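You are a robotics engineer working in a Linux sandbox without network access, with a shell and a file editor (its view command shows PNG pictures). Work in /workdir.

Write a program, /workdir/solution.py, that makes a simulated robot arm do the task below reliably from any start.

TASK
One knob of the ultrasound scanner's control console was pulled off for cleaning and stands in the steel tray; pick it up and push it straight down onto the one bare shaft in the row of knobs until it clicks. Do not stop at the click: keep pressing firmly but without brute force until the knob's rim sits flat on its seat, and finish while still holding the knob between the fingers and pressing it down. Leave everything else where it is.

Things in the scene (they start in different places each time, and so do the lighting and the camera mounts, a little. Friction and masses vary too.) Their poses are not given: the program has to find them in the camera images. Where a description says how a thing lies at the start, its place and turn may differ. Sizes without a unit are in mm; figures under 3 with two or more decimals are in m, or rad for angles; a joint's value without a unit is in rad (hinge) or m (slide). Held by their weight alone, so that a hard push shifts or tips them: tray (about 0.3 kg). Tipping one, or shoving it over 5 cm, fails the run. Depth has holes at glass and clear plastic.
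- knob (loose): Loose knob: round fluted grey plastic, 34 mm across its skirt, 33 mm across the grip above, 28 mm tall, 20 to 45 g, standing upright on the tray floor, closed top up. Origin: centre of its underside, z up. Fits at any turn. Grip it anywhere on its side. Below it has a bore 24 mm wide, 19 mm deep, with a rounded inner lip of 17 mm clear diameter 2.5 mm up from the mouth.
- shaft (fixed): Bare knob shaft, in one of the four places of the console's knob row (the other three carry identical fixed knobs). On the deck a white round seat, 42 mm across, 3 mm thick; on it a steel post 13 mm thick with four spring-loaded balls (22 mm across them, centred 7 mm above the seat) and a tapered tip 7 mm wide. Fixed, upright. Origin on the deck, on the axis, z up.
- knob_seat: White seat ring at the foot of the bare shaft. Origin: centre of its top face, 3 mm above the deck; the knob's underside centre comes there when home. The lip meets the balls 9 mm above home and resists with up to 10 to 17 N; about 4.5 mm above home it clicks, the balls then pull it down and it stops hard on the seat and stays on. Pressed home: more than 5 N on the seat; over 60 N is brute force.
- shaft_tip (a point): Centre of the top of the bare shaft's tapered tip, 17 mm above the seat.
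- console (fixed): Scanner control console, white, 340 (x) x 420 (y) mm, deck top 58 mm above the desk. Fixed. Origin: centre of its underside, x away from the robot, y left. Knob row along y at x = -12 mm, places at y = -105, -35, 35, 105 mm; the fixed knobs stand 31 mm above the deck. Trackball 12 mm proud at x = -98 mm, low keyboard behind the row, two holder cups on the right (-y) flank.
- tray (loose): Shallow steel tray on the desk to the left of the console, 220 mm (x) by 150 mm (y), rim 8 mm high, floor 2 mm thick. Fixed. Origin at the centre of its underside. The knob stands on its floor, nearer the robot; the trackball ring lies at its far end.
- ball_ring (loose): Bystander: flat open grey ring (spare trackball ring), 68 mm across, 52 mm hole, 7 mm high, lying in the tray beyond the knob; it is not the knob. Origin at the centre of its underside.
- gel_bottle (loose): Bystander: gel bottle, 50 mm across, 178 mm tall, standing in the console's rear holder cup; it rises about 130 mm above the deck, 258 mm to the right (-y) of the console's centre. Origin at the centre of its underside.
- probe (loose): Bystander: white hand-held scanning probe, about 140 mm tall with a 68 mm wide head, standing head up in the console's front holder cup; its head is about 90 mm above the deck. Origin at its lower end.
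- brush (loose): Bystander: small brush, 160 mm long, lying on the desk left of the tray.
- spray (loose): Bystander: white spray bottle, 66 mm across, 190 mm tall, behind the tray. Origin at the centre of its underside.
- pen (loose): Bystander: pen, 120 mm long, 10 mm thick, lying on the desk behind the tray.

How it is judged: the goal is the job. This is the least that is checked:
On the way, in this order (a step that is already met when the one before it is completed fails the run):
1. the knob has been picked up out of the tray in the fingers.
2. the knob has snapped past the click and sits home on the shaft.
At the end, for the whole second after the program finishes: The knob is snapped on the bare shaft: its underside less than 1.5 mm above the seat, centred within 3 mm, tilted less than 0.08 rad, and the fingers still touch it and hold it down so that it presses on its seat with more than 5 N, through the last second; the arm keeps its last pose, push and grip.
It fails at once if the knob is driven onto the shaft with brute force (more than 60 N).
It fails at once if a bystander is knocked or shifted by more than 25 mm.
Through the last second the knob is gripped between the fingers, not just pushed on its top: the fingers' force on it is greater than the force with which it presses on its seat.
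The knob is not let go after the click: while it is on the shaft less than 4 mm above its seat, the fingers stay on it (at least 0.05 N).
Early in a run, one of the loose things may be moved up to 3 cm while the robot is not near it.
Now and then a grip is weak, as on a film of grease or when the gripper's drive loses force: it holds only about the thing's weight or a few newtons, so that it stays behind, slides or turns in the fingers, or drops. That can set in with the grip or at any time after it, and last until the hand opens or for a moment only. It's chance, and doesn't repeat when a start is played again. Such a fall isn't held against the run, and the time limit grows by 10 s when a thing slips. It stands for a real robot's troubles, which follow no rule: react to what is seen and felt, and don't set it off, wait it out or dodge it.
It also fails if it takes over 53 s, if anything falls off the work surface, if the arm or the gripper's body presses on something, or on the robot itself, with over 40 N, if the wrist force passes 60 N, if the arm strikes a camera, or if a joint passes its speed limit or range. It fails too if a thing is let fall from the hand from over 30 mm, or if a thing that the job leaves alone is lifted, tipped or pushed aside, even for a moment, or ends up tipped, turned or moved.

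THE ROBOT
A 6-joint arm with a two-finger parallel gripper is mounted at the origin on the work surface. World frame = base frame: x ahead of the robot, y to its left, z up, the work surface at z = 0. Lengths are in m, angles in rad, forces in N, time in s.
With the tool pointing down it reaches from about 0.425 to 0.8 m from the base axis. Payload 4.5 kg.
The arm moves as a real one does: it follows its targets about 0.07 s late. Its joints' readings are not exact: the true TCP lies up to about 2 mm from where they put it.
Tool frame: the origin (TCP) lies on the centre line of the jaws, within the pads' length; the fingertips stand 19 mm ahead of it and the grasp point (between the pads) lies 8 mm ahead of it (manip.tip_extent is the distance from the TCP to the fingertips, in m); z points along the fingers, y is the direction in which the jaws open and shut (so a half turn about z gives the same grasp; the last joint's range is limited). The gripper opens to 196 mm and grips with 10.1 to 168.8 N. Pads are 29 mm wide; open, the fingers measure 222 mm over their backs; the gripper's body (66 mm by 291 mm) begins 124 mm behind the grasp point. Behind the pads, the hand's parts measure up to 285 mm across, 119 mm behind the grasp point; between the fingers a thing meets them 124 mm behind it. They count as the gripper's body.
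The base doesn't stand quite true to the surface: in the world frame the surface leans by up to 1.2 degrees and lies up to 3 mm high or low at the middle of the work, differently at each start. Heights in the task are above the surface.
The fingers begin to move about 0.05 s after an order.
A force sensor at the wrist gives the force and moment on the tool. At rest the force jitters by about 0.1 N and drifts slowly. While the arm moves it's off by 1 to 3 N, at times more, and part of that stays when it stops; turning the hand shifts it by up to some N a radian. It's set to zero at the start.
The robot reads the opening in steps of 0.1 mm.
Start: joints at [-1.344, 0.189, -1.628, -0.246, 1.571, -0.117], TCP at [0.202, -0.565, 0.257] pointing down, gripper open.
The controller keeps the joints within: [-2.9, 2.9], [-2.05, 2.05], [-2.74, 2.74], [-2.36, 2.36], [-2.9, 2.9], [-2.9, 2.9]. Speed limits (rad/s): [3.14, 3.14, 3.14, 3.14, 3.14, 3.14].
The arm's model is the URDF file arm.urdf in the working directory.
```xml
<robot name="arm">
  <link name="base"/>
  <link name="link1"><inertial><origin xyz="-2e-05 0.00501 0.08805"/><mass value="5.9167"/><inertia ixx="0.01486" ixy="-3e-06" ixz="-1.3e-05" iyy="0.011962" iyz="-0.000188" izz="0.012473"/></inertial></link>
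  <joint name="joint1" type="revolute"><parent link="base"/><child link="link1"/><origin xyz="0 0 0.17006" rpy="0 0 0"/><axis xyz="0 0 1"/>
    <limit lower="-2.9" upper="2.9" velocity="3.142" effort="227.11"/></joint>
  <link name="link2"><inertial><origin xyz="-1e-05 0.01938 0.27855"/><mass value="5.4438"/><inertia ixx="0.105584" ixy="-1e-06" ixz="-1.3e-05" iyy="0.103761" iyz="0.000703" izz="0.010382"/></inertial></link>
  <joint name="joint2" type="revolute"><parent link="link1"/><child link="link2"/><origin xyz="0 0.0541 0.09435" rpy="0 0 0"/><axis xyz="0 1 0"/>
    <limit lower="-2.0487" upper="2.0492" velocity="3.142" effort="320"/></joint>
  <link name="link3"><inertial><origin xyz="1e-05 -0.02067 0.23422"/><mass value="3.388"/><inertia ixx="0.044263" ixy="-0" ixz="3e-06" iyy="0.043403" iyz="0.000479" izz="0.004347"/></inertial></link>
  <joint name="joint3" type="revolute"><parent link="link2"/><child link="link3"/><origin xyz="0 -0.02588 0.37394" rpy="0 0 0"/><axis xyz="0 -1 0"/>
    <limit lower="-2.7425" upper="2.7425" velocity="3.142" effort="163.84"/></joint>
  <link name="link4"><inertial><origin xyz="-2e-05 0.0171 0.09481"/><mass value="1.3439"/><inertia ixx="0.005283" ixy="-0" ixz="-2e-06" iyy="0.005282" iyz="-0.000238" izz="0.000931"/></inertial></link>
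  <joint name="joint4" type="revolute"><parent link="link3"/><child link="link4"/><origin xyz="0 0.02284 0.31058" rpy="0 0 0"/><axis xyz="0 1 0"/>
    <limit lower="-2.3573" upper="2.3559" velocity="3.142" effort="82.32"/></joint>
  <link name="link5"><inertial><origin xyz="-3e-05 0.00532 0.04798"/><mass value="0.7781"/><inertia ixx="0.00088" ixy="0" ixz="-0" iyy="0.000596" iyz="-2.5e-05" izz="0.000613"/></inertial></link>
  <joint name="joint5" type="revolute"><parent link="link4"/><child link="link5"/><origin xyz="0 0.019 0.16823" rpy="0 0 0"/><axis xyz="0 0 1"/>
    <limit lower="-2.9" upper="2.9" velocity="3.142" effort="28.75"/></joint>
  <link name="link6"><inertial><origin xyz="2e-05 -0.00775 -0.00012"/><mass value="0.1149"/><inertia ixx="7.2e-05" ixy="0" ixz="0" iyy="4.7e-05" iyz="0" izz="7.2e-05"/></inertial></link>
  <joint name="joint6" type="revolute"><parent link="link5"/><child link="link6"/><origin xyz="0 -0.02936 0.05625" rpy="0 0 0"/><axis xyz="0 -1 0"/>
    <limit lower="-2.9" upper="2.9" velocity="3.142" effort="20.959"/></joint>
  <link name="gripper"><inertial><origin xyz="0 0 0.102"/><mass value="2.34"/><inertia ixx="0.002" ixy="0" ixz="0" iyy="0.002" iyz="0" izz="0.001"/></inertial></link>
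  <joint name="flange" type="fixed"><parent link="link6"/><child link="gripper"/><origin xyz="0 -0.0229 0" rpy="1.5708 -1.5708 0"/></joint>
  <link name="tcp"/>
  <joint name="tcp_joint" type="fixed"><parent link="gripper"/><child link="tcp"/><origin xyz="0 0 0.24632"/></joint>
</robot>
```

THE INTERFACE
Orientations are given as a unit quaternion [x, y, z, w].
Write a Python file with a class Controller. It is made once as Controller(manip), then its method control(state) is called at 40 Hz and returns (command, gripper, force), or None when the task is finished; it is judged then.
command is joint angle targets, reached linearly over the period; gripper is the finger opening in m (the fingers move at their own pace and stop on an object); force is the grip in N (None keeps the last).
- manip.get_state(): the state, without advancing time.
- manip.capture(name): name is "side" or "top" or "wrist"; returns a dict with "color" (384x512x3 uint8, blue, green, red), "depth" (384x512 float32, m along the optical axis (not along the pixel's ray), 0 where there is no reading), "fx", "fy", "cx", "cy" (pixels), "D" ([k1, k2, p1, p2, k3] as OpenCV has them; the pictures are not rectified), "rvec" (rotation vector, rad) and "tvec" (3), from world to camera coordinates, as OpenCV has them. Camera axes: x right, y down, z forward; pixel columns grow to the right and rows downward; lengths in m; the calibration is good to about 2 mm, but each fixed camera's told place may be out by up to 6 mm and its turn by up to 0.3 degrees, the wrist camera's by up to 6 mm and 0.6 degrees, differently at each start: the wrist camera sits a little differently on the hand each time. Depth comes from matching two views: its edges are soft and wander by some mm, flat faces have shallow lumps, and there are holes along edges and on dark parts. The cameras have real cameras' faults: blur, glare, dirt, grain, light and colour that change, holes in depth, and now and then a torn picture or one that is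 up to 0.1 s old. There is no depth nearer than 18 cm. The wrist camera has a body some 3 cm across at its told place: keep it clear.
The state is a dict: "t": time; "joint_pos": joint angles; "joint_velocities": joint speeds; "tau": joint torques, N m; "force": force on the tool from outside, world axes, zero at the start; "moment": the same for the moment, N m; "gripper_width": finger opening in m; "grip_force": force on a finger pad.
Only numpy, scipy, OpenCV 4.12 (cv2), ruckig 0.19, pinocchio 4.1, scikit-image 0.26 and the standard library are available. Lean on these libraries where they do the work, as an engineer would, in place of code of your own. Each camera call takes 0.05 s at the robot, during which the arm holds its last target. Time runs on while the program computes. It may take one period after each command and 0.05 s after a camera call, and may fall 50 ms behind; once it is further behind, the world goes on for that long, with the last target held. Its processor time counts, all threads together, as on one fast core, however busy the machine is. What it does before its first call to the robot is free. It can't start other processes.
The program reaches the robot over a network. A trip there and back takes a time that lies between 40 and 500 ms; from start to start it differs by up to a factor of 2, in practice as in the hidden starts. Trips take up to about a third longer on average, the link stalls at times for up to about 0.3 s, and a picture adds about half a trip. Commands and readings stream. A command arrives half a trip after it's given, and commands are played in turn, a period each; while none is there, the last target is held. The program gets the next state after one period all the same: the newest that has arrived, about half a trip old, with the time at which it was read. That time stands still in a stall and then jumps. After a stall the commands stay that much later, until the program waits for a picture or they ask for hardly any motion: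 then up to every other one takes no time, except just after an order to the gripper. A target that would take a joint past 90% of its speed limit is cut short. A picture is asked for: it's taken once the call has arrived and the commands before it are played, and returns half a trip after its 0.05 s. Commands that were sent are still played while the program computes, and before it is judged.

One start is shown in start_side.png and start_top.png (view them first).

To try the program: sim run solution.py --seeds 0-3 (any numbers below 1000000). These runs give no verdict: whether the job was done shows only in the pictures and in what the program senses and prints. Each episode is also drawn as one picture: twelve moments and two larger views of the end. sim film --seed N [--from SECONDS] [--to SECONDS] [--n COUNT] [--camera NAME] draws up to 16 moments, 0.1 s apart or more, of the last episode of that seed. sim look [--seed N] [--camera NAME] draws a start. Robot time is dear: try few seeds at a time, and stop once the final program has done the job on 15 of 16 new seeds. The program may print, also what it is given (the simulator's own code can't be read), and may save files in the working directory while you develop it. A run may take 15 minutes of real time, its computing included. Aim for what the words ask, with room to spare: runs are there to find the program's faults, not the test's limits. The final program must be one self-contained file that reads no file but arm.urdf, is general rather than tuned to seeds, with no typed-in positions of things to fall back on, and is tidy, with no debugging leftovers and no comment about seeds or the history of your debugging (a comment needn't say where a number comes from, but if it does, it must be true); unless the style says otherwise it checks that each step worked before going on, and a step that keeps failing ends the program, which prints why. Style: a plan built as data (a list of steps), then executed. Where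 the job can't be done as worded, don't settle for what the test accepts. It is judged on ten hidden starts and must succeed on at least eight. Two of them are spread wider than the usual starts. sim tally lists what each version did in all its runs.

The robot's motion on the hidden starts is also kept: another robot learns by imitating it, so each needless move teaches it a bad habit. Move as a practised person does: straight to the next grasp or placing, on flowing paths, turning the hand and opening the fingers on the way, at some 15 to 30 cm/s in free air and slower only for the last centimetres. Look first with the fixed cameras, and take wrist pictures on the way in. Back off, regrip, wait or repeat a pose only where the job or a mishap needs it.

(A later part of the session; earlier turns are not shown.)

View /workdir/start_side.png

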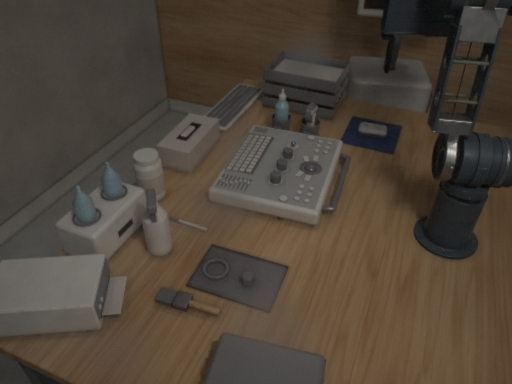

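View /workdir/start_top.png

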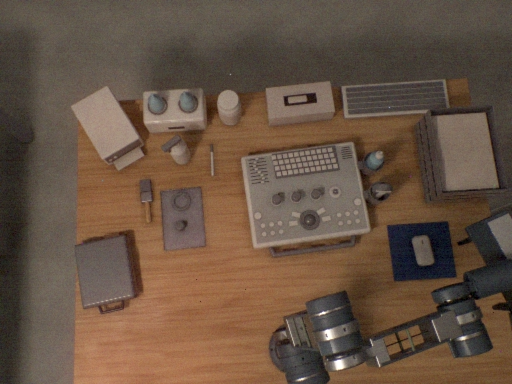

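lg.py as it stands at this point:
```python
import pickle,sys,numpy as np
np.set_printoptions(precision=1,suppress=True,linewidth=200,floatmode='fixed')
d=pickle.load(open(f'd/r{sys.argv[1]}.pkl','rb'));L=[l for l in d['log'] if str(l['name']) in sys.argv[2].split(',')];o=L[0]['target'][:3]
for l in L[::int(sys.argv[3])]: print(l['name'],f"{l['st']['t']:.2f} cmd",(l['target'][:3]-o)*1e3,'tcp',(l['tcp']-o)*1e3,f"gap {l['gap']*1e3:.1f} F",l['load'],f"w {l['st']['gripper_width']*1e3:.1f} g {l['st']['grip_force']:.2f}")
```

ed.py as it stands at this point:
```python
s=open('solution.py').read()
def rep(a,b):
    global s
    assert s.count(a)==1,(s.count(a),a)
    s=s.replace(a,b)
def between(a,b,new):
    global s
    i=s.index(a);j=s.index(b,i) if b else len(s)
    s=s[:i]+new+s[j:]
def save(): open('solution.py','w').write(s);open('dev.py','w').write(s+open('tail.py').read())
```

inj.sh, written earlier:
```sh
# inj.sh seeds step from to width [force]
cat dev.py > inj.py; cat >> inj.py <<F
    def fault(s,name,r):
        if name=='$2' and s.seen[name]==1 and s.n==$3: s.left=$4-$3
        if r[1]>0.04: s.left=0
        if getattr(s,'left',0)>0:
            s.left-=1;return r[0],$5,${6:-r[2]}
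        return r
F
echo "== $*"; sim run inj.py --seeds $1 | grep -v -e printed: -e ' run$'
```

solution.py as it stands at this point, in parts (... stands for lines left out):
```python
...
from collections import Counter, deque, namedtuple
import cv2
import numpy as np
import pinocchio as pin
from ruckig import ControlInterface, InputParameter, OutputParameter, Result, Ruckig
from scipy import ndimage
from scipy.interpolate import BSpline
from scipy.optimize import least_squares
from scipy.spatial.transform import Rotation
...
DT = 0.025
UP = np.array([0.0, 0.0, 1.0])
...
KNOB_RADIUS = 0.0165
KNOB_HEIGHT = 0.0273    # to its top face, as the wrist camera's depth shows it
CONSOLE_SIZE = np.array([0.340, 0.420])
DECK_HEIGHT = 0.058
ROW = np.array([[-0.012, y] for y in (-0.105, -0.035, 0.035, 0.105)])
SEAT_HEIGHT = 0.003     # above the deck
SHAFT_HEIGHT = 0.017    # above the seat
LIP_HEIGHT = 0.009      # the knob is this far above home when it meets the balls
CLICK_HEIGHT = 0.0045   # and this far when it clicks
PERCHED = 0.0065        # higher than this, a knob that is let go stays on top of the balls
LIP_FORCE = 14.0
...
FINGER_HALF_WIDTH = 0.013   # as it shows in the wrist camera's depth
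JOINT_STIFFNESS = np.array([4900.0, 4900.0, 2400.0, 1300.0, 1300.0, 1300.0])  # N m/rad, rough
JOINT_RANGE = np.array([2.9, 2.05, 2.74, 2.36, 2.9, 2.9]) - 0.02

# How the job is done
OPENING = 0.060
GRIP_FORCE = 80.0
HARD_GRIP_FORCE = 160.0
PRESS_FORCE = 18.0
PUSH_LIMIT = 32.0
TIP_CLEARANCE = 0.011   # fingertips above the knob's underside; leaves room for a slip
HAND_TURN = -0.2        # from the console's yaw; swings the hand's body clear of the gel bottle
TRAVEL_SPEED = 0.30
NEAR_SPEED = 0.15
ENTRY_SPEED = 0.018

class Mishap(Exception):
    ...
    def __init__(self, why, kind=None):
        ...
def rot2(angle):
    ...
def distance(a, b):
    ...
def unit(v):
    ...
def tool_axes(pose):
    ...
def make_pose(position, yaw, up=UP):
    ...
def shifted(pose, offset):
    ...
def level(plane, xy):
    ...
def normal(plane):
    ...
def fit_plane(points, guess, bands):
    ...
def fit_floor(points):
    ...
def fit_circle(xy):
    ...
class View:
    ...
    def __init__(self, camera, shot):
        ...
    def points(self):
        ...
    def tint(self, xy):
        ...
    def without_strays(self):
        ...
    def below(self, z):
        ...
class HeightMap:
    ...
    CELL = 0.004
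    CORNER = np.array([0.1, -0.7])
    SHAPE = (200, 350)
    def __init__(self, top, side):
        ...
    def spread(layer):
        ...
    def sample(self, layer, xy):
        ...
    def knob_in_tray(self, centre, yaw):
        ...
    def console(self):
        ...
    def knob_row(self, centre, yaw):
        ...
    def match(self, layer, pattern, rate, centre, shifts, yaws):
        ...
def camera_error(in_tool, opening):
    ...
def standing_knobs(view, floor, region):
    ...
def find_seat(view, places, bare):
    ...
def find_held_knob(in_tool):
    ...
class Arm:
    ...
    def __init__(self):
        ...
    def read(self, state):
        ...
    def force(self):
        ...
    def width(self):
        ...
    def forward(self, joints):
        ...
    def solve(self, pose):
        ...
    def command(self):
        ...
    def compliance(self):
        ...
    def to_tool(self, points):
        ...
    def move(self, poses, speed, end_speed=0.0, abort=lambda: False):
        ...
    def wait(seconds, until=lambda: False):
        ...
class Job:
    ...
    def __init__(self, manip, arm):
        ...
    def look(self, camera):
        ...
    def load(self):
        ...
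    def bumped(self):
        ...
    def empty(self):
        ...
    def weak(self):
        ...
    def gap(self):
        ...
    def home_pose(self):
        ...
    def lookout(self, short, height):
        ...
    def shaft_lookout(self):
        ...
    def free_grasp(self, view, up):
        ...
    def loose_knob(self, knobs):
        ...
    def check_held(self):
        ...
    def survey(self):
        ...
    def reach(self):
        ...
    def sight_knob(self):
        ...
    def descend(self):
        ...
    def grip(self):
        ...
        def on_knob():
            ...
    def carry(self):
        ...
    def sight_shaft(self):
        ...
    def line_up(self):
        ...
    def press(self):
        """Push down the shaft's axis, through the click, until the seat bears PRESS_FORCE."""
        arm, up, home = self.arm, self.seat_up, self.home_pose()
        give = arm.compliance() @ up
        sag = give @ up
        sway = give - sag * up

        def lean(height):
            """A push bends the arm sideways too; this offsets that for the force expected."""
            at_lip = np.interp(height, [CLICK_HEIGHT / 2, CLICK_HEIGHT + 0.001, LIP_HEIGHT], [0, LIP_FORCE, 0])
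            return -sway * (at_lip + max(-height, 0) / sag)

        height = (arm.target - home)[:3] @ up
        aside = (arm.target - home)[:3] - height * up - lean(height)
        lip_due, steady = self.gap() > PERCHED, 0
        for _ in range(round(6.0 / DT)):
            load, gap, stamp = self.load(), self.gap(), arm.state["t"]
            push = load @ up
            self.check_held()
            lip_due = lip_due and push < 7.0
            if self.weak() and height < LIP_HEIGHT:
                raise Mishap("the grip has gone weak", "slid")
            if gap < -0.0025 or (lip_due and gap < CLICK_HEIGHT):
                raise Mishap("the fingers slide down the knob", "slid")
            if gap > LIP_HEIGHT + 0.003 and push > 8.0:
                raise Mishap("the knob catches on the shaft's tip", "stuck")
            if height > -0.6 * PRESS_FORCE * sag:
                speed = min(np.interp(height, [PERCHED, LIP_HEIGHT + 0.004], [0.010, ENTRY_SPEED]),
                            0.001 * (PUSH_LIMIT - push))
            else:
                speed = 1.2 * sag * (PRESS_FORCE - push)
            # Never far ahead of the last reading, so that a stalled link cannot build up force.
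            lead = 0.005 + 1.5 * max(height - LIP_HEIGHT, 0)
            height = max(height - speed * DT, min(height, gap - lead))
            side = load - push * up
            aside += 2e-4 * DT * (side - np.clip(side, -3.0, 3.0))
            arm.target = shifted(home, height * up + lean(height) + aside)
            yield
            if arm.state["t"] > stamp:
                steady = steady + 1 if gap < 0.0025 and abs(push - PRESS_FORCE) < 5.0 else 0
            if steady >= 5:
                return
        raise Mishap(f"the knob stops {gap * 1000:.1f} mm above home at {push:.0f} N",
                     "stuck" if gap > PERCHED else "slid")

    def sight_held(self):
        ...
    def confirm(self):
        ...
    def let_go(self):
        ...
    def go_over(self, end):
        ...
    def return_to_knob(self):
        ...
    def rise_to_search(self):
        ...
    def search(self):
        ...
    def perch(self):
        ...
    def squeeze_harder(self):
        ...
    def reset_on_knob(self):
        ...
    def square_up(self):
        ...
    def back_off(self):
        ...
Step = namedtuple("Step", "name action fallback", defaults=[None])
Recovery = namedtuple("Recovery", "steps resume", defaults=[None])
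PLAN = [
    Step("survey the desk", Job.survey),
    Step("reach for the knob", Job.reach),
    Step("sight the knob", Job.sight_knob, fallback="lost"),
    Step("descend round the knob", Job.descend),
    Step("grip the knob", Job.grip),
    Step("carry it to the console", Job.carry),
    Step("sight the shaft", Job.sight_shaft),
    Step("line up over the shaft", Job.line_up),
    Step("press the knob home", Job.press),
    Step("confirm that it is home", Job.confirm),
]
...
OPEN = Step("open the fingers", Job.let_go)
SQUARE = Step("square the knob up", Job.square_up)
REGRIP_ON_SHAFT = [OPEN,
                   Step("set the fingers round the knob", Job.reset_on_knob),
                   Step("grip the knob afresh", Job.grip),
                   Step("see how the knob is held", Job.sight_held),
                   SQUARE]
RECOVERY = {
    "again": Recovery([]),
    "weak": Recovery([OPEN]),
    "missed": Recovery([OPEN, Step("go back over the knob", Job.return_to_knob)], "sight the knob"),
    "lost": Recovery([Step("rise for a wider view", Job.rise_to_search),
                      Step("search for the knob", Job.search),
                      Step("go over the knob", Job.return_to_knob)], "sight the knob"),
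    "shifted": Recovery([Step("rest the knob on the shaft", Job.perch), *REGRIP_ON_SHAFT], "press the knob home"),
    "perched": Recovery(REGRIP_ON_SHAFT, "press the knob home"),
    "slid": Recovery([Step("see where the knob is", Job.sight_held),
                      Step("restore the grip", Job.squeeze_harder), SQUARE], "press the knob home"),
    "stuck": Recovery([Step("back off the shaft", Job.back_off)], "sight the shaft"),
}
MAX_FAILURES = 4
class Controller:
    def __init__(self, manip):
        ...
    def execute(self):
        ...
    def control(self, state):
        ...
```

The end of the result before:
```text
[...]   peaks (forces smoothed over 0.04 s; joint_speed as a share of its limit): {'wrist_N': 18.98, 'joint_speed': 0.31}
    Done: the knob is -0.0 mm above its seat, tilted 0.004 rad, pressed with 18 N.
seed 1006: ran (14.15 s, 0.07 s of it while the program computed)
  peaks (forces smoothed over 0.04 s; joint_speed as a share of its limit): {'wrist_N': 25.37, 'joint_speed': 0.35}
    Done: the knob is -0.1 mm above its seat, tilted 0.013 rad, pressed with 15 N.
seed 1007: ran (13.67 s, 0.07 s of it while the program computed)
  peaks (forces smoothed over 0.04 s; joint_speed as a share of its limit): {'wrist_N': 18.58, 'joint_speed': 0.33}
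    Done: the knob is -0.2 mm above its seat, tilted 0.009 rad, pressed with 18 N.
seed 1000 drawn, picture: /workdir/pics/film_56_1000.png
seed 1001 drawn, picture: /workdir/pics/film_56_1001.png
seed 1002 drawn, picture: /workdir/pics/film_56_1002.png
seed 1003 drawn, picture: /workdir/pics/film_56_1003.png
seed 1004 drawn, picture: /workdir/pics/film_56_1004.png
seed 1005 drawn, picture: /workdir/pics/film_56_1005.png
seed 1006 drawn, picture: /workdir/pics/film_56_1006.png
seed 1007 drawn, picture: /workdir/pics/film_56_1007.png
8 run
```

```bash
cd /workdir; cat > hold.txt <<'E'

def after(self):
    f=[]
    for _ in range(70):
        yield
        f.append(self.load()@self.seat_up)
    print('hold',np.round(f[::10],1),self.load().round(1),self.arm.state['grip_force'])
PLAN.append(Step('after',after))
E
cat dev.py hold.txt > hold.py; sim run hold.py --seeds 1004 | tee o.txt; python3 lg.py $(grep -o 'key [0-9]*' o.txt | cut -c5-) press,confirm 4
```

View /workdir/pics/film_56_1004.png

```text
seed 1004: ran (17.57 s, 0.09 s of it while the program computed)
  peaks (forces smoothed over 0.04 s; joint_speed as a share of its limit): {'wrist_N': 33.59, 'joint_speed': 0.21}
  printed:
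    cam [-0.0032  0.0016  0.    ] held [-0.0004  0.      0.0295] [ 0.0023 -0.      1.    ] seat [ 0.5835 -0.0712  0.0647] [-0.0027 -0.0172  0.9998] [-0.0028  0.0102] 1
    Done: the knob is -0.2 mm above its seat, tilted 0.007 rad, pressed with 25 N.
    hold [26.  25.1 25.1 25.1 25.2 25.1 25.1] [-10.6   0.9  25.1] 80.00308242140818
    survey@0.0 reach@0.0 sight_knob@5.5 descend@5.5 grip@7.0 carry@7.5 sight_shaft@10.1 line_up@10.1 press@11.3 confirm@13.8 after@13.9 None@16.0 | key 61419
seed 1004 drawn, picture: /workdir/pics/film_57_1004.png
1 run
press 11.34 cmd [0.0 0.0 0.0] tcp [-6.0 -1.8 15.6] gap 33.2 F [-0.2 -0.7 -0.3] w 31.3 g 80.00
press 11.43 cmd [ 0.0  0.0 -1.8] tcp [-0.8 -0.7  7.9] gap 25.4 F [ 1.0 -0.9 -1.4] w 31.3 g 80.00
press 11.54 cmd [ 0.0  0.1 -3.6] tcp [ 0.1 -0.4  2.6] gap 20.2 F [ 0.1  0.0 -2.0] w 31.3 g 80.00
press 11.63 cmd [ 0.0  0.1 -5.4] tcp [ 0.2 -0.3  0.9] gap 18.4 F [ 0.1 -0.2 -0.2] w 31.3 g 80.00
press 11.72 cmd [ 0.0  0.1 -7.0] tcp [ 0.3 -0.2 -0.4] gap 17.1 F [ 0.1 -0.9  0.5] w 31.3 g 80.00
press 11.83 cmd [ 0.0  0.1 -8.1] tcp [ 0.2 -0.1 -2.5] gap 15.1 F [-0.2 -0.1 -0.0] w 31.3 g 80.00
press 11.93 cmd [-0.3  0.2 -9.1] tcp [ 0.1  0.0 -4.4] gap 13.2 F [-0.8 -0.2 -0.3] w 31.3 g 80.00
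press 12.04 cmd [ -1.1   0.5 -10.3] tcp [ 0.1  0.1 -6.3] gap 11.2 F [-0.6  0.6 -0.5] w 31.3 g 80.00
press 12.11 cmd [ -1.8   0.6 -11.3] tcp [ 0.0  0.1 -7.4] gap 10.2 F [-1.0  0.8  0.0] w 31.3 g 80.00
press 12.24 cmd [ -2.0   0.7 -12.3] tcp [ 0.3  0.0 -8.3] gap 9.2 F [-1.9 -0.0  4.1] w 31.3 g 80.00
press 12.34 cmd [ -1.3   0.6 -13.3] tcp [ 0.4  0.0 -8.5] gap 9.0 F [-2.1 -0.0  9.8] w 31.3 g 80.00
press 12.44 cmd [ -1.1   0.5 -13.6] tcp [ 0.4  0.0 -8.6] gap 8.9 F [-2.5  0.1 14.3] w 31.3 g 80.00
press 12.54 cmd [ -1.0   0.5 -13.8] tcp [ 0.6 -0.0 -8.8] gap 8.7 F [-3.4  0.2 18.6] w 31.3 g 80.00
press 12.64 cmd [ -0.7   0.4 -14.3] tcp [ 1.3 -0.2 -9.3] gap 8.2 F [-7.1  0.4 27.4] w 31.3 g 80.01
press 12.72 cmd [ -0.6   0.4 -14.6] tcp [ 1.6 -0.4 -9.7] gap 7.9 F [-8.8 -1.1 29.4] w 31.3 g 80.01
press 12.83 cmd [ -0.6   0.3 -14.8] tcp [ 1.8 -0.5 -9.8] gap 7.7 F [-9.6 -1.3 30.2] w 31.3 g 80.01
press 12.93 cmd [ -0.6   0.3 -15.0] tcp [  1.6  -0.5 -10.7] gap 6.8 F [-10.2  -1.2  27.2] w 31.3 g 80.01
press 13.03 cmd [ -0.5   0.3 -16.0] tcp [ -0.5   0.0 -14.0] gap 3.6 F [-4.0 -0.6  0.0] w 31.3 g 80.00
press 13.14 cmd [ -0.4   0.3 -17.0] tcp [ -1.3   0.3 -15.6] gap 1.9 F [-2.3 -1.0 -4.0] w 31.3 g 80.00
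press 13.24 cmd [ -0.8   0.4 -18.0] tcp [ -1.4   0.4 -16.0] gap 1.6 F [-1.1 -1.7 -6.1] w 31.3 g 80.00
press 13.30 cmd [ -1.6   0.6 -19.0] tcp [ -1.3   0.4 -16.4] gap 1.1 F [-2.0 -1.6 -5.3] w 31.3 g 80.00
press 13.44 cmd [ -2.3   0.8 -19.8] tcp [ -0.6   0.4 -17.0] gap 0.5 F [-4.1 -0.7 -1.5] w 31.3 g 80.00
press 13.53 cmd [ -2.7   0.9 -20.2] tcp [ -0.2   0.3 -17.1] gap 0.4 F [-6.2 -0.1  4.4] w 31.3 g 80.00
press 13.62 cmd [ -3.0   0.9 -20.4] tcp [ -0.2   0.3 -17.2] gap 0.3 F [-8.3  0.7 11.0] w 31.3 g 80.00
press 13.74 cmd [ -3.1   0.9 -20.5] tcp [ -0.2   0.3 -17.3] gap 0.2 F [-11.2   1.1  19.1] w 31.3 g 80.00
confirm 13.84 cmd [ -3.2   0.9 -20.4] tcp [ -0.1   0.3 -17.4] gap 0.2 F [-13.0   1.5  24.3] w 31.3 g 80.00
```

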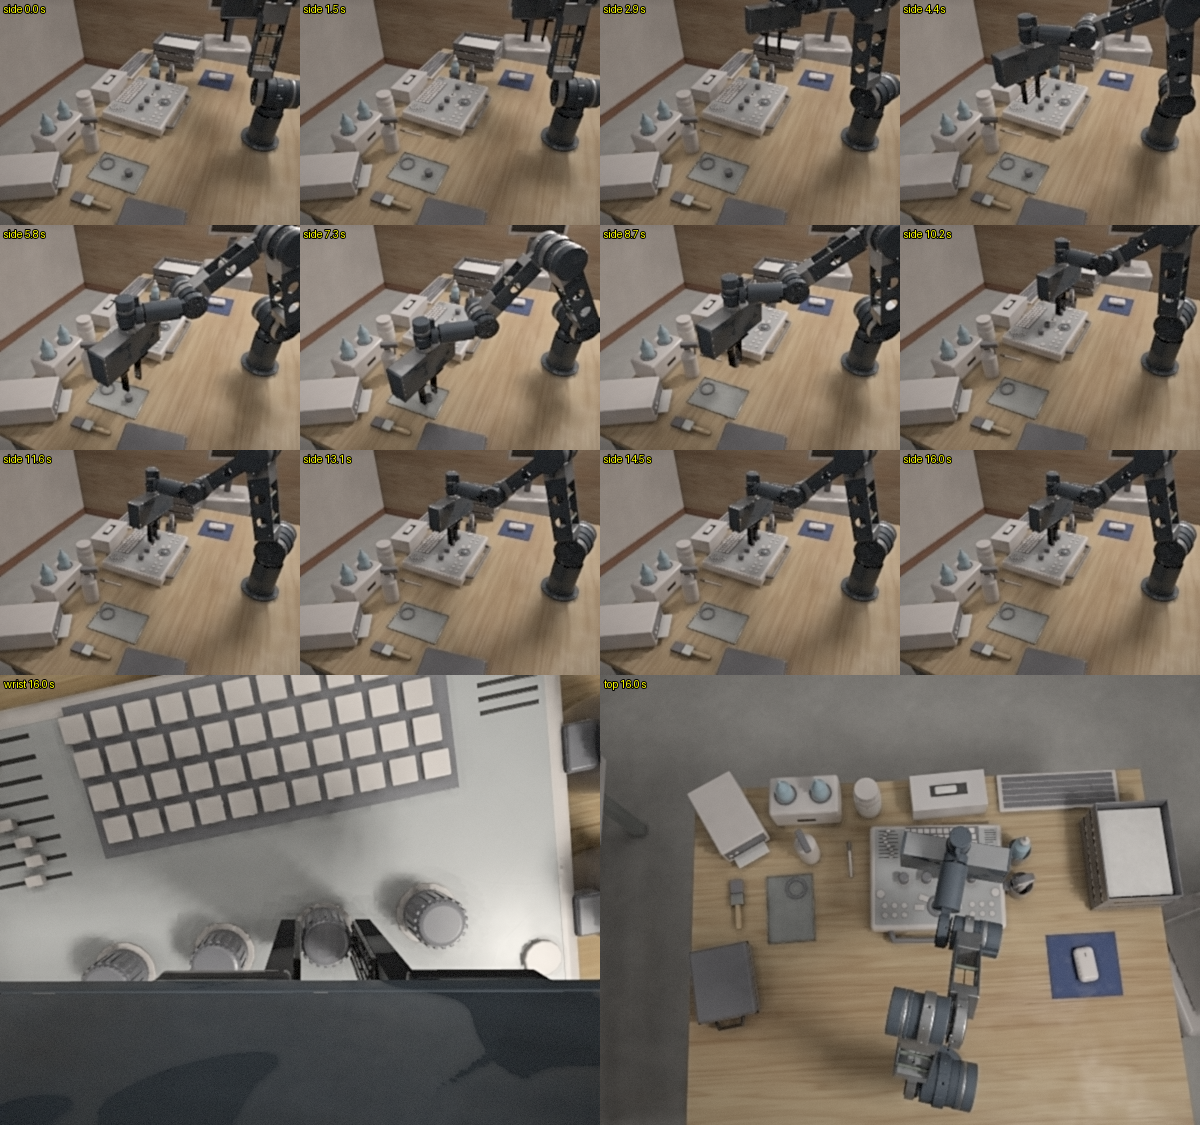

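```bash
cd /workdir; python3 - <<'E'
from ed import *
rep("PUSH_LIMIT = 32.0","FIRM_PRESS = (14.0, 28.0)\nPUSH_LIMIT = 40.0")
between("        def lean(height):","        lip_due, steady",'''        def lean(height, felt):
            """A push bends the arm sideways too; this offsets that for the force expected or felt."""
            at_lip = np.interp(height, [CLICK_HEIGHT / 2, CLICK_HEIGHT + 0.001, LIP_HEIGHT], [0, LIP_FORCE, 0])
            return -sway * (max(at_lip, felt) + max(-height, 0) / sag)

        height, felt = (arm.target - home)[:3] @ up, 0.0
        aside = (arm.target - home)[:3] - height * up - lean(height, felt)
''')
rep("speed = 1.2 * sag * (PRESS_FORCE - push)","speed = 1.1 * sag * (np.clip(push, PRESS_FORCE, FIRM_PRESS[1] - 2.0) - push)")
rep("lead = 0.005 +","lead = 0.0065 +")
rep("            arm.target = shifted(home, height * up + lean(height) + aside)","            felt += 0.3 * (0.6 * push * (gap > PERCHED) - felt)\n            arm.target = shifted(home, height * up + lean(height, felt) + aside)")
rep("abs(push - PRESS_FORCE) < 5.0","FIRM_PRESS[0] < push < FIRM_PRESS[1]")
rep("until the seat bears PRESS_FORCE","until the knob presses firmly on its seat")
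save()
E
cat dev.py hold.txt > hold.py; for s in 1004 33 11; do sim run hold.py --seeds $s | grep -v -e drawn -e printed: -e cam | tee o.txt; [ $s = 33 ] || python3 lg.py $(grep -o 'key [0-9]*' o.txt | cut -c5-) press,confirm 4 | tail -n +8; done
```

```text
seed 1004: ran (17.17 s, 0.11 s of it while the program computed)
  peaks (forces smoothed over 0.04 s; joint_speed as a share of its limit): {'wrist_N': 35.37, 'joint_speed': 0.21}
    Done: the knob is -0.2 mm above its seat, tilted 0.008 rad, pressed with 30 N.
    hold [29.4 29.9 29.9 30.  30.  29.9 30. ] [-13.4   0.4  29.9] 80.0083402424616
    survey@0.0 reach@0.0 sight_knob@5.5 descend@5.6 grip@7.0 carry@7.5 sight_shaft@10.1 line_up@10.2 press@11.4 confirm@13.4 after@13.5 None@15.7 | key 61419
1 run
press 12.07 cmd [ -1.4   0.5 -10.8] tcp [ 0.1  0.1 -6.3] gap 11.2 F [-0.7  0.7 -0.7] w 31.3 g 80.00
press 12.13 cmd [ -2.1   0.7 -11.8] tcp [ 0.0  0.1 -7.4] gap 10.2 F [-0.7  0.7 -0.3] w 31.3 g 80.00
press 12.26 cmd [ -1.7   0.6 -12.8] tcp [ 0.3  0.0 -8.4] gap 9.2 F [-1.7 -0.0  4.9] w 31.3 g 80.00
press 12.36 cmd [ -1.0   0.5 -13.8] tcp [ 0.4  0.0 -8.6] gap 9.0 F [-1.8  0.2 10.2] w 31.3 g 80.00
press 12.47 cmd [ -1.1   0.5 -14.8] tcp [ 0.4  0.0 -8.7] gap 8.8 F [-2.5  0.3 14.9] w 31.3 g 80.00
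press 12.57 cmd [ -1.6   0.6 -15.5] tcp [ 0.8 -0.1 -9.0] gap 8.5 F [-3.7  0.3 19.6] w 31.3 g 80.01
press 12.67 cmd [ -1.1   0.5 -16.5] tcp [ -0.0  -0.0 -11.6] gap 5.9 F [-4.6 -1.6 10.3] w 31.3 g 80.00
press 12.76 cmd [ -0.3   0.3 -17.5] tcp [ -1.1   0.2 -14.2] gap 3.3 F [-2.3 -2.6 -0.1] w 31.3 g 80.00
press 12.86 cmd [ -0.8   0.5 -18.5] tcp [ -2.0   0.5 -16.0] gap 1.6 F [ 0.7 -2.6 -5.7] w 31.3 g 80.00
press 12.96 cmd [ -1.6   0.7 -19.5] tcp [ -2.0   0.5 -16.6] gap 1.0 F [ 0.5 -2.6 -5.0] w 31.3 g 80.00
press 13.03 cmd [ -2.0   0.8 -20.0] tcp [ -1.4   0.4 -17.1] gap 0.5 F [-2.9 -1.1  3.1] w 31.3 g 80.00
press 13.17 cmd [ -2.3   0.9 -20.3] tcp [  0.0   0.2 -17.1] gap 0.4 F [-6.1 -0.6  9.0] w 31.3 g 80.00
press 13.25 cmd [ -2.5   0.9 -20.4] tcp [  0.1   0.1 -17.2] gap 0.4 F [-9.3 -0.4 15.0] w 31.3 g 80.00
press 13.33 cmd [ -2.6   0.9 -20.4] tcp [  0.2   0.1 -17.2] gap 0.3 F [-12.1  -0.1  21.6] w 31.3 g 80.01
confirm 13.47 cmd [ -2.7   0.9 -20.4] tcp [  0.3   0.1 -17.3] gap 0.3 F [-13.5   0.3  26.4] w 31.3 g 80.01
seed 33: ran (16.75 s, 0.09 s of it while the program computed)
  peaks (forces smoothed over 0.04 s; joint_speed as a share of its limit): {'wrist_N': 24.61, 'joint_speed': 0.23}
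    Done: the knob is -0.1 mm above its seat, tilted 0.007 rad, pressed with 24 N.
    hold [22.6 23.4 23.5 23.5 23.5 23.4 23.5] [-8.8  0.2 23.6] 80.01365518593957
    survey@0.0 reach@0.0 sight_knob@5.3 descend@5.4 grip@6.8 carry@7.3 sight_shaft@9.8 line_up@9.9 press@11.0 confirm@13.1 after@13.2 None@15.3 | key 97844
1 run
seed 11: ran (15.54 s, 0.09 s of it while the program computed)
  peaks (forces smoothed over 0.04 s; joint_speed as a share of its limit): {'wrist_N': 21.05, 'joint_speed': 0.36}
    Done: the knob is -0.1 mm above its seat, tilted 0.008 rad, pressed with 20 N.
    hold [20.1 20.2 20.2 20.1 20.1 20.  20.1] [-5.5  1.5 20. ] 80.01533282375703
    survey@0.0 reach@0.0 sight_knob@5.0 descend@5.1 grip@6.7 carry@7.0 sight_shaft@9.0 line_up@9.1 press@10.1 confirm@12.0 after@12.1 None@14.1 | key 38716
1 run
press 10.80 cmd [ -1.4  -0.1 -10.8] tcp [ 0.1 -0.0 -7.6] gap 9.9 F [ 0.2 -0.1 -0.6] w 31.7 g 79.99
press 10.90 cmd [ -2.1  -0.1 -11.8] tcp [ 0.3 -0.0 -8.5] gap 9.1 F [-1.3  0.1  4.8] w 31.7 g 80.00
press 10.99 cmd [ -1.7  -0.1 -12.8] tcp [ 0.4 -0.0 -8.8] gap 8.8 F [-2.7  0.4 12.8] w 31.7 g 80.01
press 11.10 cmd [ -1.1  -0.1 -13.8] tcp [-0.3  0.1 -9.9] gap 7.7 F [-2.1  2.2 11.3] w 31.7 g 80.01
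press 11.18 cmd [ -1.0  -0.1 -14.8] tcp [ -0.6   0.1 -10.6] gap 6.9 F [-1.8  2.8 10.1] w 31.7 g 80.00
press 11.30 cmd [ -0.2  -0.1 -15.8] tcp [ -0.8   0.1 -12.7] gap 4.9 F [-0.6  2.4  4.5] w 31.7 g 80.00
press 11.39 cmd [ -0.0  -0.1 -16.8] tcp [ -1.2   0.1 -14.3] gap 3.3 F [ 1.0  2.6 -1.2] w 31.7 g 79.99
press 11.49 cmd [ -0.3  -0.1 -17.8] tcp [ -1.3   0.1 -15.8] gap 1.7 F [ 0.5  2.1 -5.1] w 31.7 g 79.99
press 11.60 cmd [ -1.3  -0.2 -18.8] tcp [ -0.8   0.1 -16.9] gap 0.7 F [-0.0  2.3 -4.8] w 31.7 g 79.99
press 11.69 cmd [ -2.0  -0.2 -19.5] tcp [ -0.0  -0.0 -17.2] gap 0.3 F [-1.1  1.4 -0.1] w 31.7 g 80.00
press 11.80 cmd [ -2.2  -0.2 -19.7] tcp [  0.3  -0.0 -17.3] gap 0.2 F [-4.6  1.2  9.9] w 31.7 g 80.01
press 11.89 cmd [ -2.3  -0.2 -19.7] tcp [  0.2  -0.1 -17.3] gap 0.2 F [-7.0  1.2 18.0] w 31.7 g 80.02
confirm 12.00 cmd [ -2.4  -0.2 -19.7] tcp [  0.2  -0.1 -17.3] gap 0.2 F [-6.8  1.5 20.2] w 31.7 g 80.02
```

```bash
cd /workdir; python3 - <<'E'
from ed import *
rep("height > -0.6 * PRESS_FORCE * sag","height > -0.35 * PRESS_FORCE * sag")
rep("+ max(-height, 0) / sag","+ 1.2 * max(-height, 0) / sag")
save()
E
sim run solution.py --seeds 2000-2007 | grep -v printed:
```

```text
seed 2000: ran (13.86 s, 0.07 s of it while the program computed)
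  peaks (forces smoothed over 0.04 s; joint_speed as a share of its limit): {'wrist_N': 27.62, 'joint_speed': 0.3}
    Done: the knob is 0.0 mm above its seat, tilted 0.007 rad, pressed with 23 N.
seed 2001: ran (15.86 s, 0.07 s of it while the program computed)
  peaks (forces smoothed over 0.04 s; joint_speed as a share of its limit): {'wrist_N': 28.3, 'joint_speed': 0.29}
    Done: the knob is -0.1 mm above its seat, tilted 0.009 rad, pressed with 23 N.
seed 2002: ran (13.89 s, 0.07 s of it while the program computed)
  peaks (forces smoothed over 0.04 s; joint_speed as a share of its limit): {'wrist_N': 28.12, 'joint_speed': 0.32}
    Done: the knob is -0.1 mm above its seat, tilted 0.011 rad, pressed with 23 N.
seed 2003: ran (15.76 s, 0.07 s of it while the program computed)
  peaks (forces smoothed over 0.04 s; joint_speed as a share of its limit): {'wrist_N': 27.96, 'joint_speed': 0.33}
    Done: the knob is -0.0 mm above its seat, tilted 0.006 rad, pressed with 16 N.
seed 2004: ran (15.56 s, 0.07 s of it while the program computed)
  peaks (forces smoothed over 0.04 s; joint_speed as a share of its limit): {'wrist_N': 18.87, 'joint_speed': 0.32}
    Done: the knob is 0.2 mm above its seat, tilted 0.004 rad, pressed with 15 N.
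seed 2005: ran (14.0 s, 0.06 s of it while the program computed)
  peaks (forces smoothed over 0.04 s; joint_speed as a share of its limit): {'wrist_N': 20.79, 'joint_speed': 0.29}
    Done: the knob is -0.2 mm above its seat, tilted 0.012 rad, pressed with 20 N.
seed 2006: ran (13.51 s, 0.07 s of it while the program computed)
  peaks (forces smoothed over 0.04 s; joint_speed as a share of its limit): {'wrist_N': 31.87, 'joint_speed': 0.3}
    Done: the knob is 0.0 mm above its seat, tilted 0.005 rad, pressed with 23 N.
seed 2007: ran (14.38 s, 0.07 s of it while the program computed)
  peaks (forces smoothed over 0.04 s; joint_speed as a share of its limit): {'wrist_N': 15.38, 'joint_speed': 0.33}
    Done: the knob is 0.0 mm above its seat, tilted 0.012 rad, pressed with 15 N.
seed 2000 drawn, picture: /workdir/pics/film_68_2000.png
seed 2001 drawn, picture: /workdir/pics/film_68_2001.png
seed 2002 drawn, picture: /workdir/pics/film_68_2002.png
seed 2003 drawn, picture: /workdir/pics/film_68_2003.png
seed 2004 drawn, picture: /workdir/pics/film_68_2004.png
seed 2005 drawn, picture: /workdir/pics/film_68_2005.png
seed 2006 drawn, picture: /workdir/pics/film_68_2006.png
seed 2007 drawn, picture: /workdir/pics/film_68_2007.png
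8 run
```

```bash
cd /workdir; sim run solution.py --seeds 2008-2015 | grep -v -e printed: -e drawn; sim tally | tail -8
python3 - <<'E'
import cv2,glob,numpy as np
o=[cv2.resize(cv2.imread(glob.glob(f'pics/film_*_{s}.png')[0])[675:],(600,225),interpolation=3) for s in range(2000,2016)]
o+=[0*o[0]]*2
cv2.imwrite('d/a.png',np.vstack([np.hstack(o[i:i+3]) for i in range(0,18,3)]))
E
```

View /workdir/d/a.png

```text
seed 2008: ran (14.28 s, 0.06 s of it while the program computed)
  peaks (forces smoothed over 0.04 s; joint_speed as a share of its limit): {'wrist_N': 26.58, 'joint_speed': 0.28}
    Done: the knob is -0.3 mm above its seat, tilted 0.005 rad, pressed with 23 N.
seed 2009: ran (13.96 s, 0.07 s of it while the program computed)
  peaks (forces smoothed over 0.04 s; joint_speed as a share of its limit): {'wrist_N': 23.64, 'joint_speed': 0.27}
    Done: the knob is -0.0 mm above its seat, tilted 0.007 rad, pressed with 22 N.
seed 2010: ran (15.05 s, 0.05 s of it while the program computed)
  peaks (forces smoothed over 0.04 s; joint_speed as a share of its limit): {'wrist_N': 15.9, 'joint_speed': 0.38}
    Done: the knob is 0.0 mm above its seat, tilted 0.004 rad, pressed with 16 N.
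seed 2011: ran (14.36 s, 0.06 s of it while the program computed)
  peaks (forces smoothed over 0.04 s; joint_speed as a share of its limit): {'wrist_N': 27.01, 'joint_speed': 0.27}
    Done: the knob is 0.1 mm above its seat, tilted 0.006 rad, pressed with 25 N.
seed 2012: ran (14.71 s, 0.06 s of it while the program computed)
  peaks (forces smoothed over 0.04 s; joint_speed as a share of its limit): {'wrist_N': 27.44, 'joint_speed': 0.27}
    Done: the knob is -0.1 mm above its seat, tilted 0.006 rad, pressed with 25 N.
seed 2013: ran (24.2 s, 0.07 s of it while the program computed)
  peaks (forces smoothed over 0.04 s; joint_speed as a share of its limit): {'wrist_N': 27.5, 'joint_speed': 0.27}
    Trying to carry it to the console: the knob stayed behind.
    Trying to carry it to the console: the knob stayed behind.
    Done: the knob is -0.2 mm above its seat, tilted 0.002 rad, pressed with 23 N.
seed 2014: ran (15.02 s, 0.06 s of it while the program computed)
  peaks (forces smoothed over 0.04 s; joint_speed as a share of its limit): {'wrist_N': 15.41, 'joint_speed': 0.36}
    Done: the knob is 0.0 mm above its seat, tilted 0.005 rad, pressed with 15 N.
seed 2015: ran (14.04 s, 0.07 s of it while the program computed)
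  peaks (forces smoothed over 0.04 s; joint_speed as a share of its limit): {'wrist_N': 16.63, 'joint_speed': 0.27}
    Done: the knob is -0.2 mm above its seat, tilted 0.010 rad, pressed with 17 N.
8 run
version 17, inj.py: 1 runs, on seeds 51; peak wrist force 16 N, highest fall 0 mm, largest shift of a thing to be left alone 0 mm
version 18, inj.py: 1 runs, on seeds 56; peak wrist force 30 N, highest fall 0 mm, largest shift of a thing to be left alone 0 mm
version 19, inj.py: 1 runs, on seeds 57; peak wrist force 20 N, highest fall 0 mm, largest shift of a thing to be left alone 0 mm
version 20, inj.py: 1 runs, on seeds 20; peak wrist force 19 N, highest fall 0 mm, largest shift of a thing to be left alone 0 mm
version 21, solution.py: 8 runs, on seeds 1000-1007; peak wrist force 33 N, highest fall 0 mm, largest shift of a thing to be left alone 0 mm
version 22, hold.py: 1 runs, on seeds 1004; peak wrist force 34 N, highest fall 0 mm, largest shift of a thing to be left alone 0 mm
version 23, hold.py: 3 runs, on seeds 11,33,1004; peak wrist force 35 N, highest fall 0 mm, largest shift of a thing to be left alone 0 mm
version 24, solution.py as it stands: 16 runs, on seeds 2000-2015; peak wrist force 32 N, highest fall 0 mm, largest shift of a thing to be left alone 0 mm
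```

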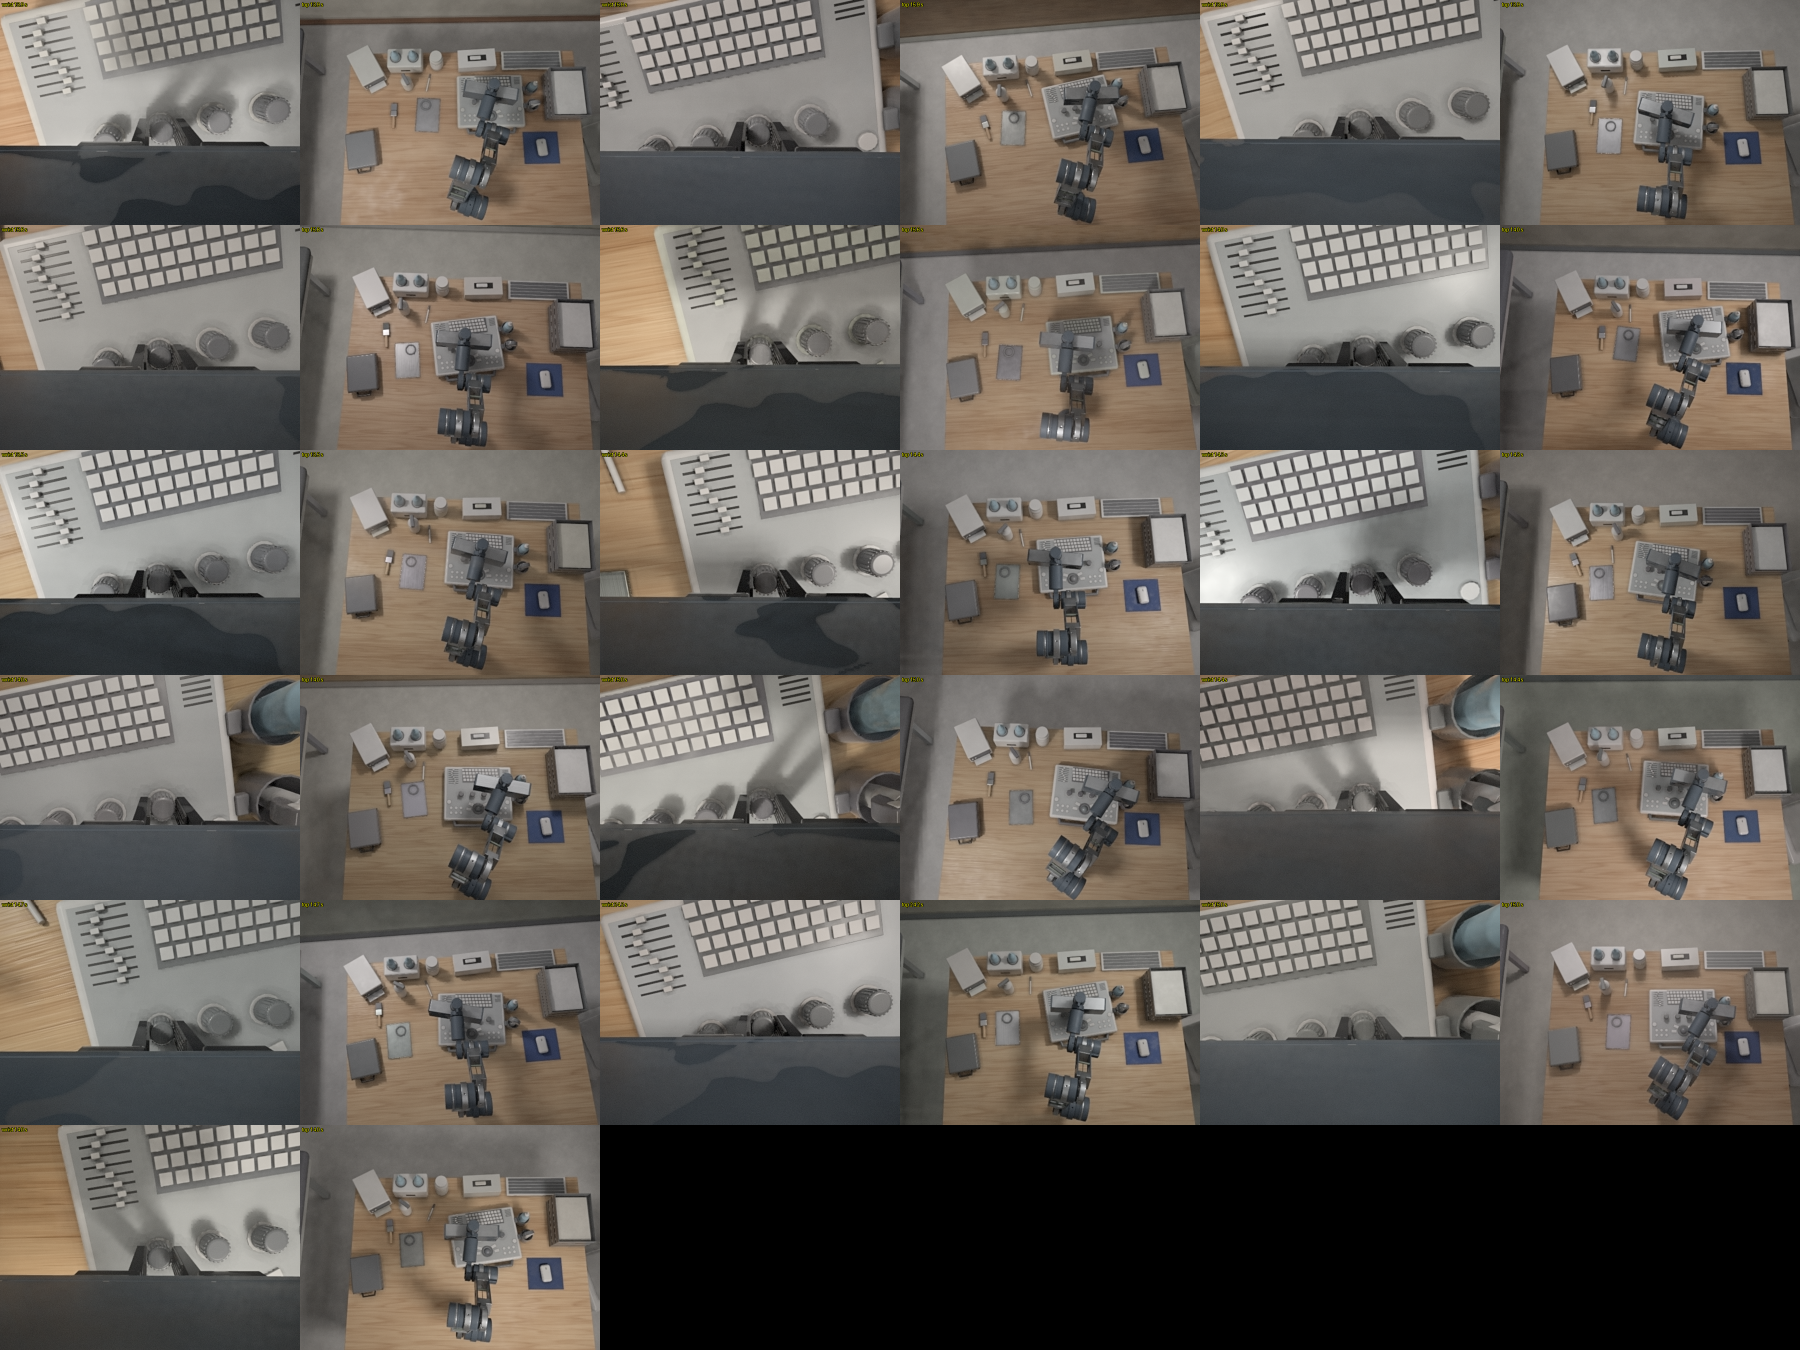

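```bash
cd /workdir; sim tally; rm -rf a[0-9].py e[0-9].py ed.py base.py probe.py dev.py inj.py inj.sh hold.py hold.txt tail.py lg.py o.txt d __pycache__; grep -nE 'seed|pickle|open\(|debug' solution.py; ls
```

```text
versions 1-12: 40 runs
version 13, inj.py: 1 runs, on seeds 51; peak wrist force 43 N, highest fall 0 mm, largest shift of a thing to be left alone 0 mm
version 14, inj.py: 1 runs, on seeds 52; peak wrist force 29 N, highest fall 0 mm, largest shift of a thing to be left alone 0 mm
version 15, inj.py: 1 runs, on seeds 53; peak wrist force 7 N, highest fall 23 mm, largest shift of a thing to be left alone 0 mm
version 16, inj.py: 1 runs, on seeds 54; peak wrist force 24 N, highest fall 2 mm, largest shift of a thing to be left alone 0 mm
version 17, inj.py: 1 runs, on seeds 51; peak wrist force 16 N, highest fall 0 mm, largest shift of a thing to be left alone 0 mm
version 18, inj.py: 1 runs, on seeds 56; peak wrist force 30 N, highest fall 0 mm, largest shift of a thing to be left alone 0 mm
version 19, inj.py: 1 runs, on seeds 57; peak wrist force 20 N, highest fall 0 mm, largest shift of a thing to be left alone 0 mm
version 20, inj.py: 1 runs, on seeds 20; peak wrist force 19 N, highest fall 0 mm, largest shift of a thing to be left alone 0 mm
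version 21, solution.py: 8 runs, on seeds 1000-1007; peak wrist force 33 N, highest fall 0 mm, largest shift of a thing to be left alone 0 mm
version 22, hold.py: 1 runs, on seeds 1004; peak wrist force 34 N, highest fall 0 mm, largest shift of a thing to be left alone 0 mm
version 23, hold.py: 3 runs, on seeds 11,33,1004; peak wrist force 35 N, highest fall 0 mm, largest shift of a thing to be left alone 0 mm
version 24, solution.py as it stands: 16 runs, on seeds 2000-2015; peak wrist force 32 N, highest fall 0 mm, largest shift of a thing to be left alone 0 mm
arm.urdf
pics
solution.py
start_side.png
start_top.png
```

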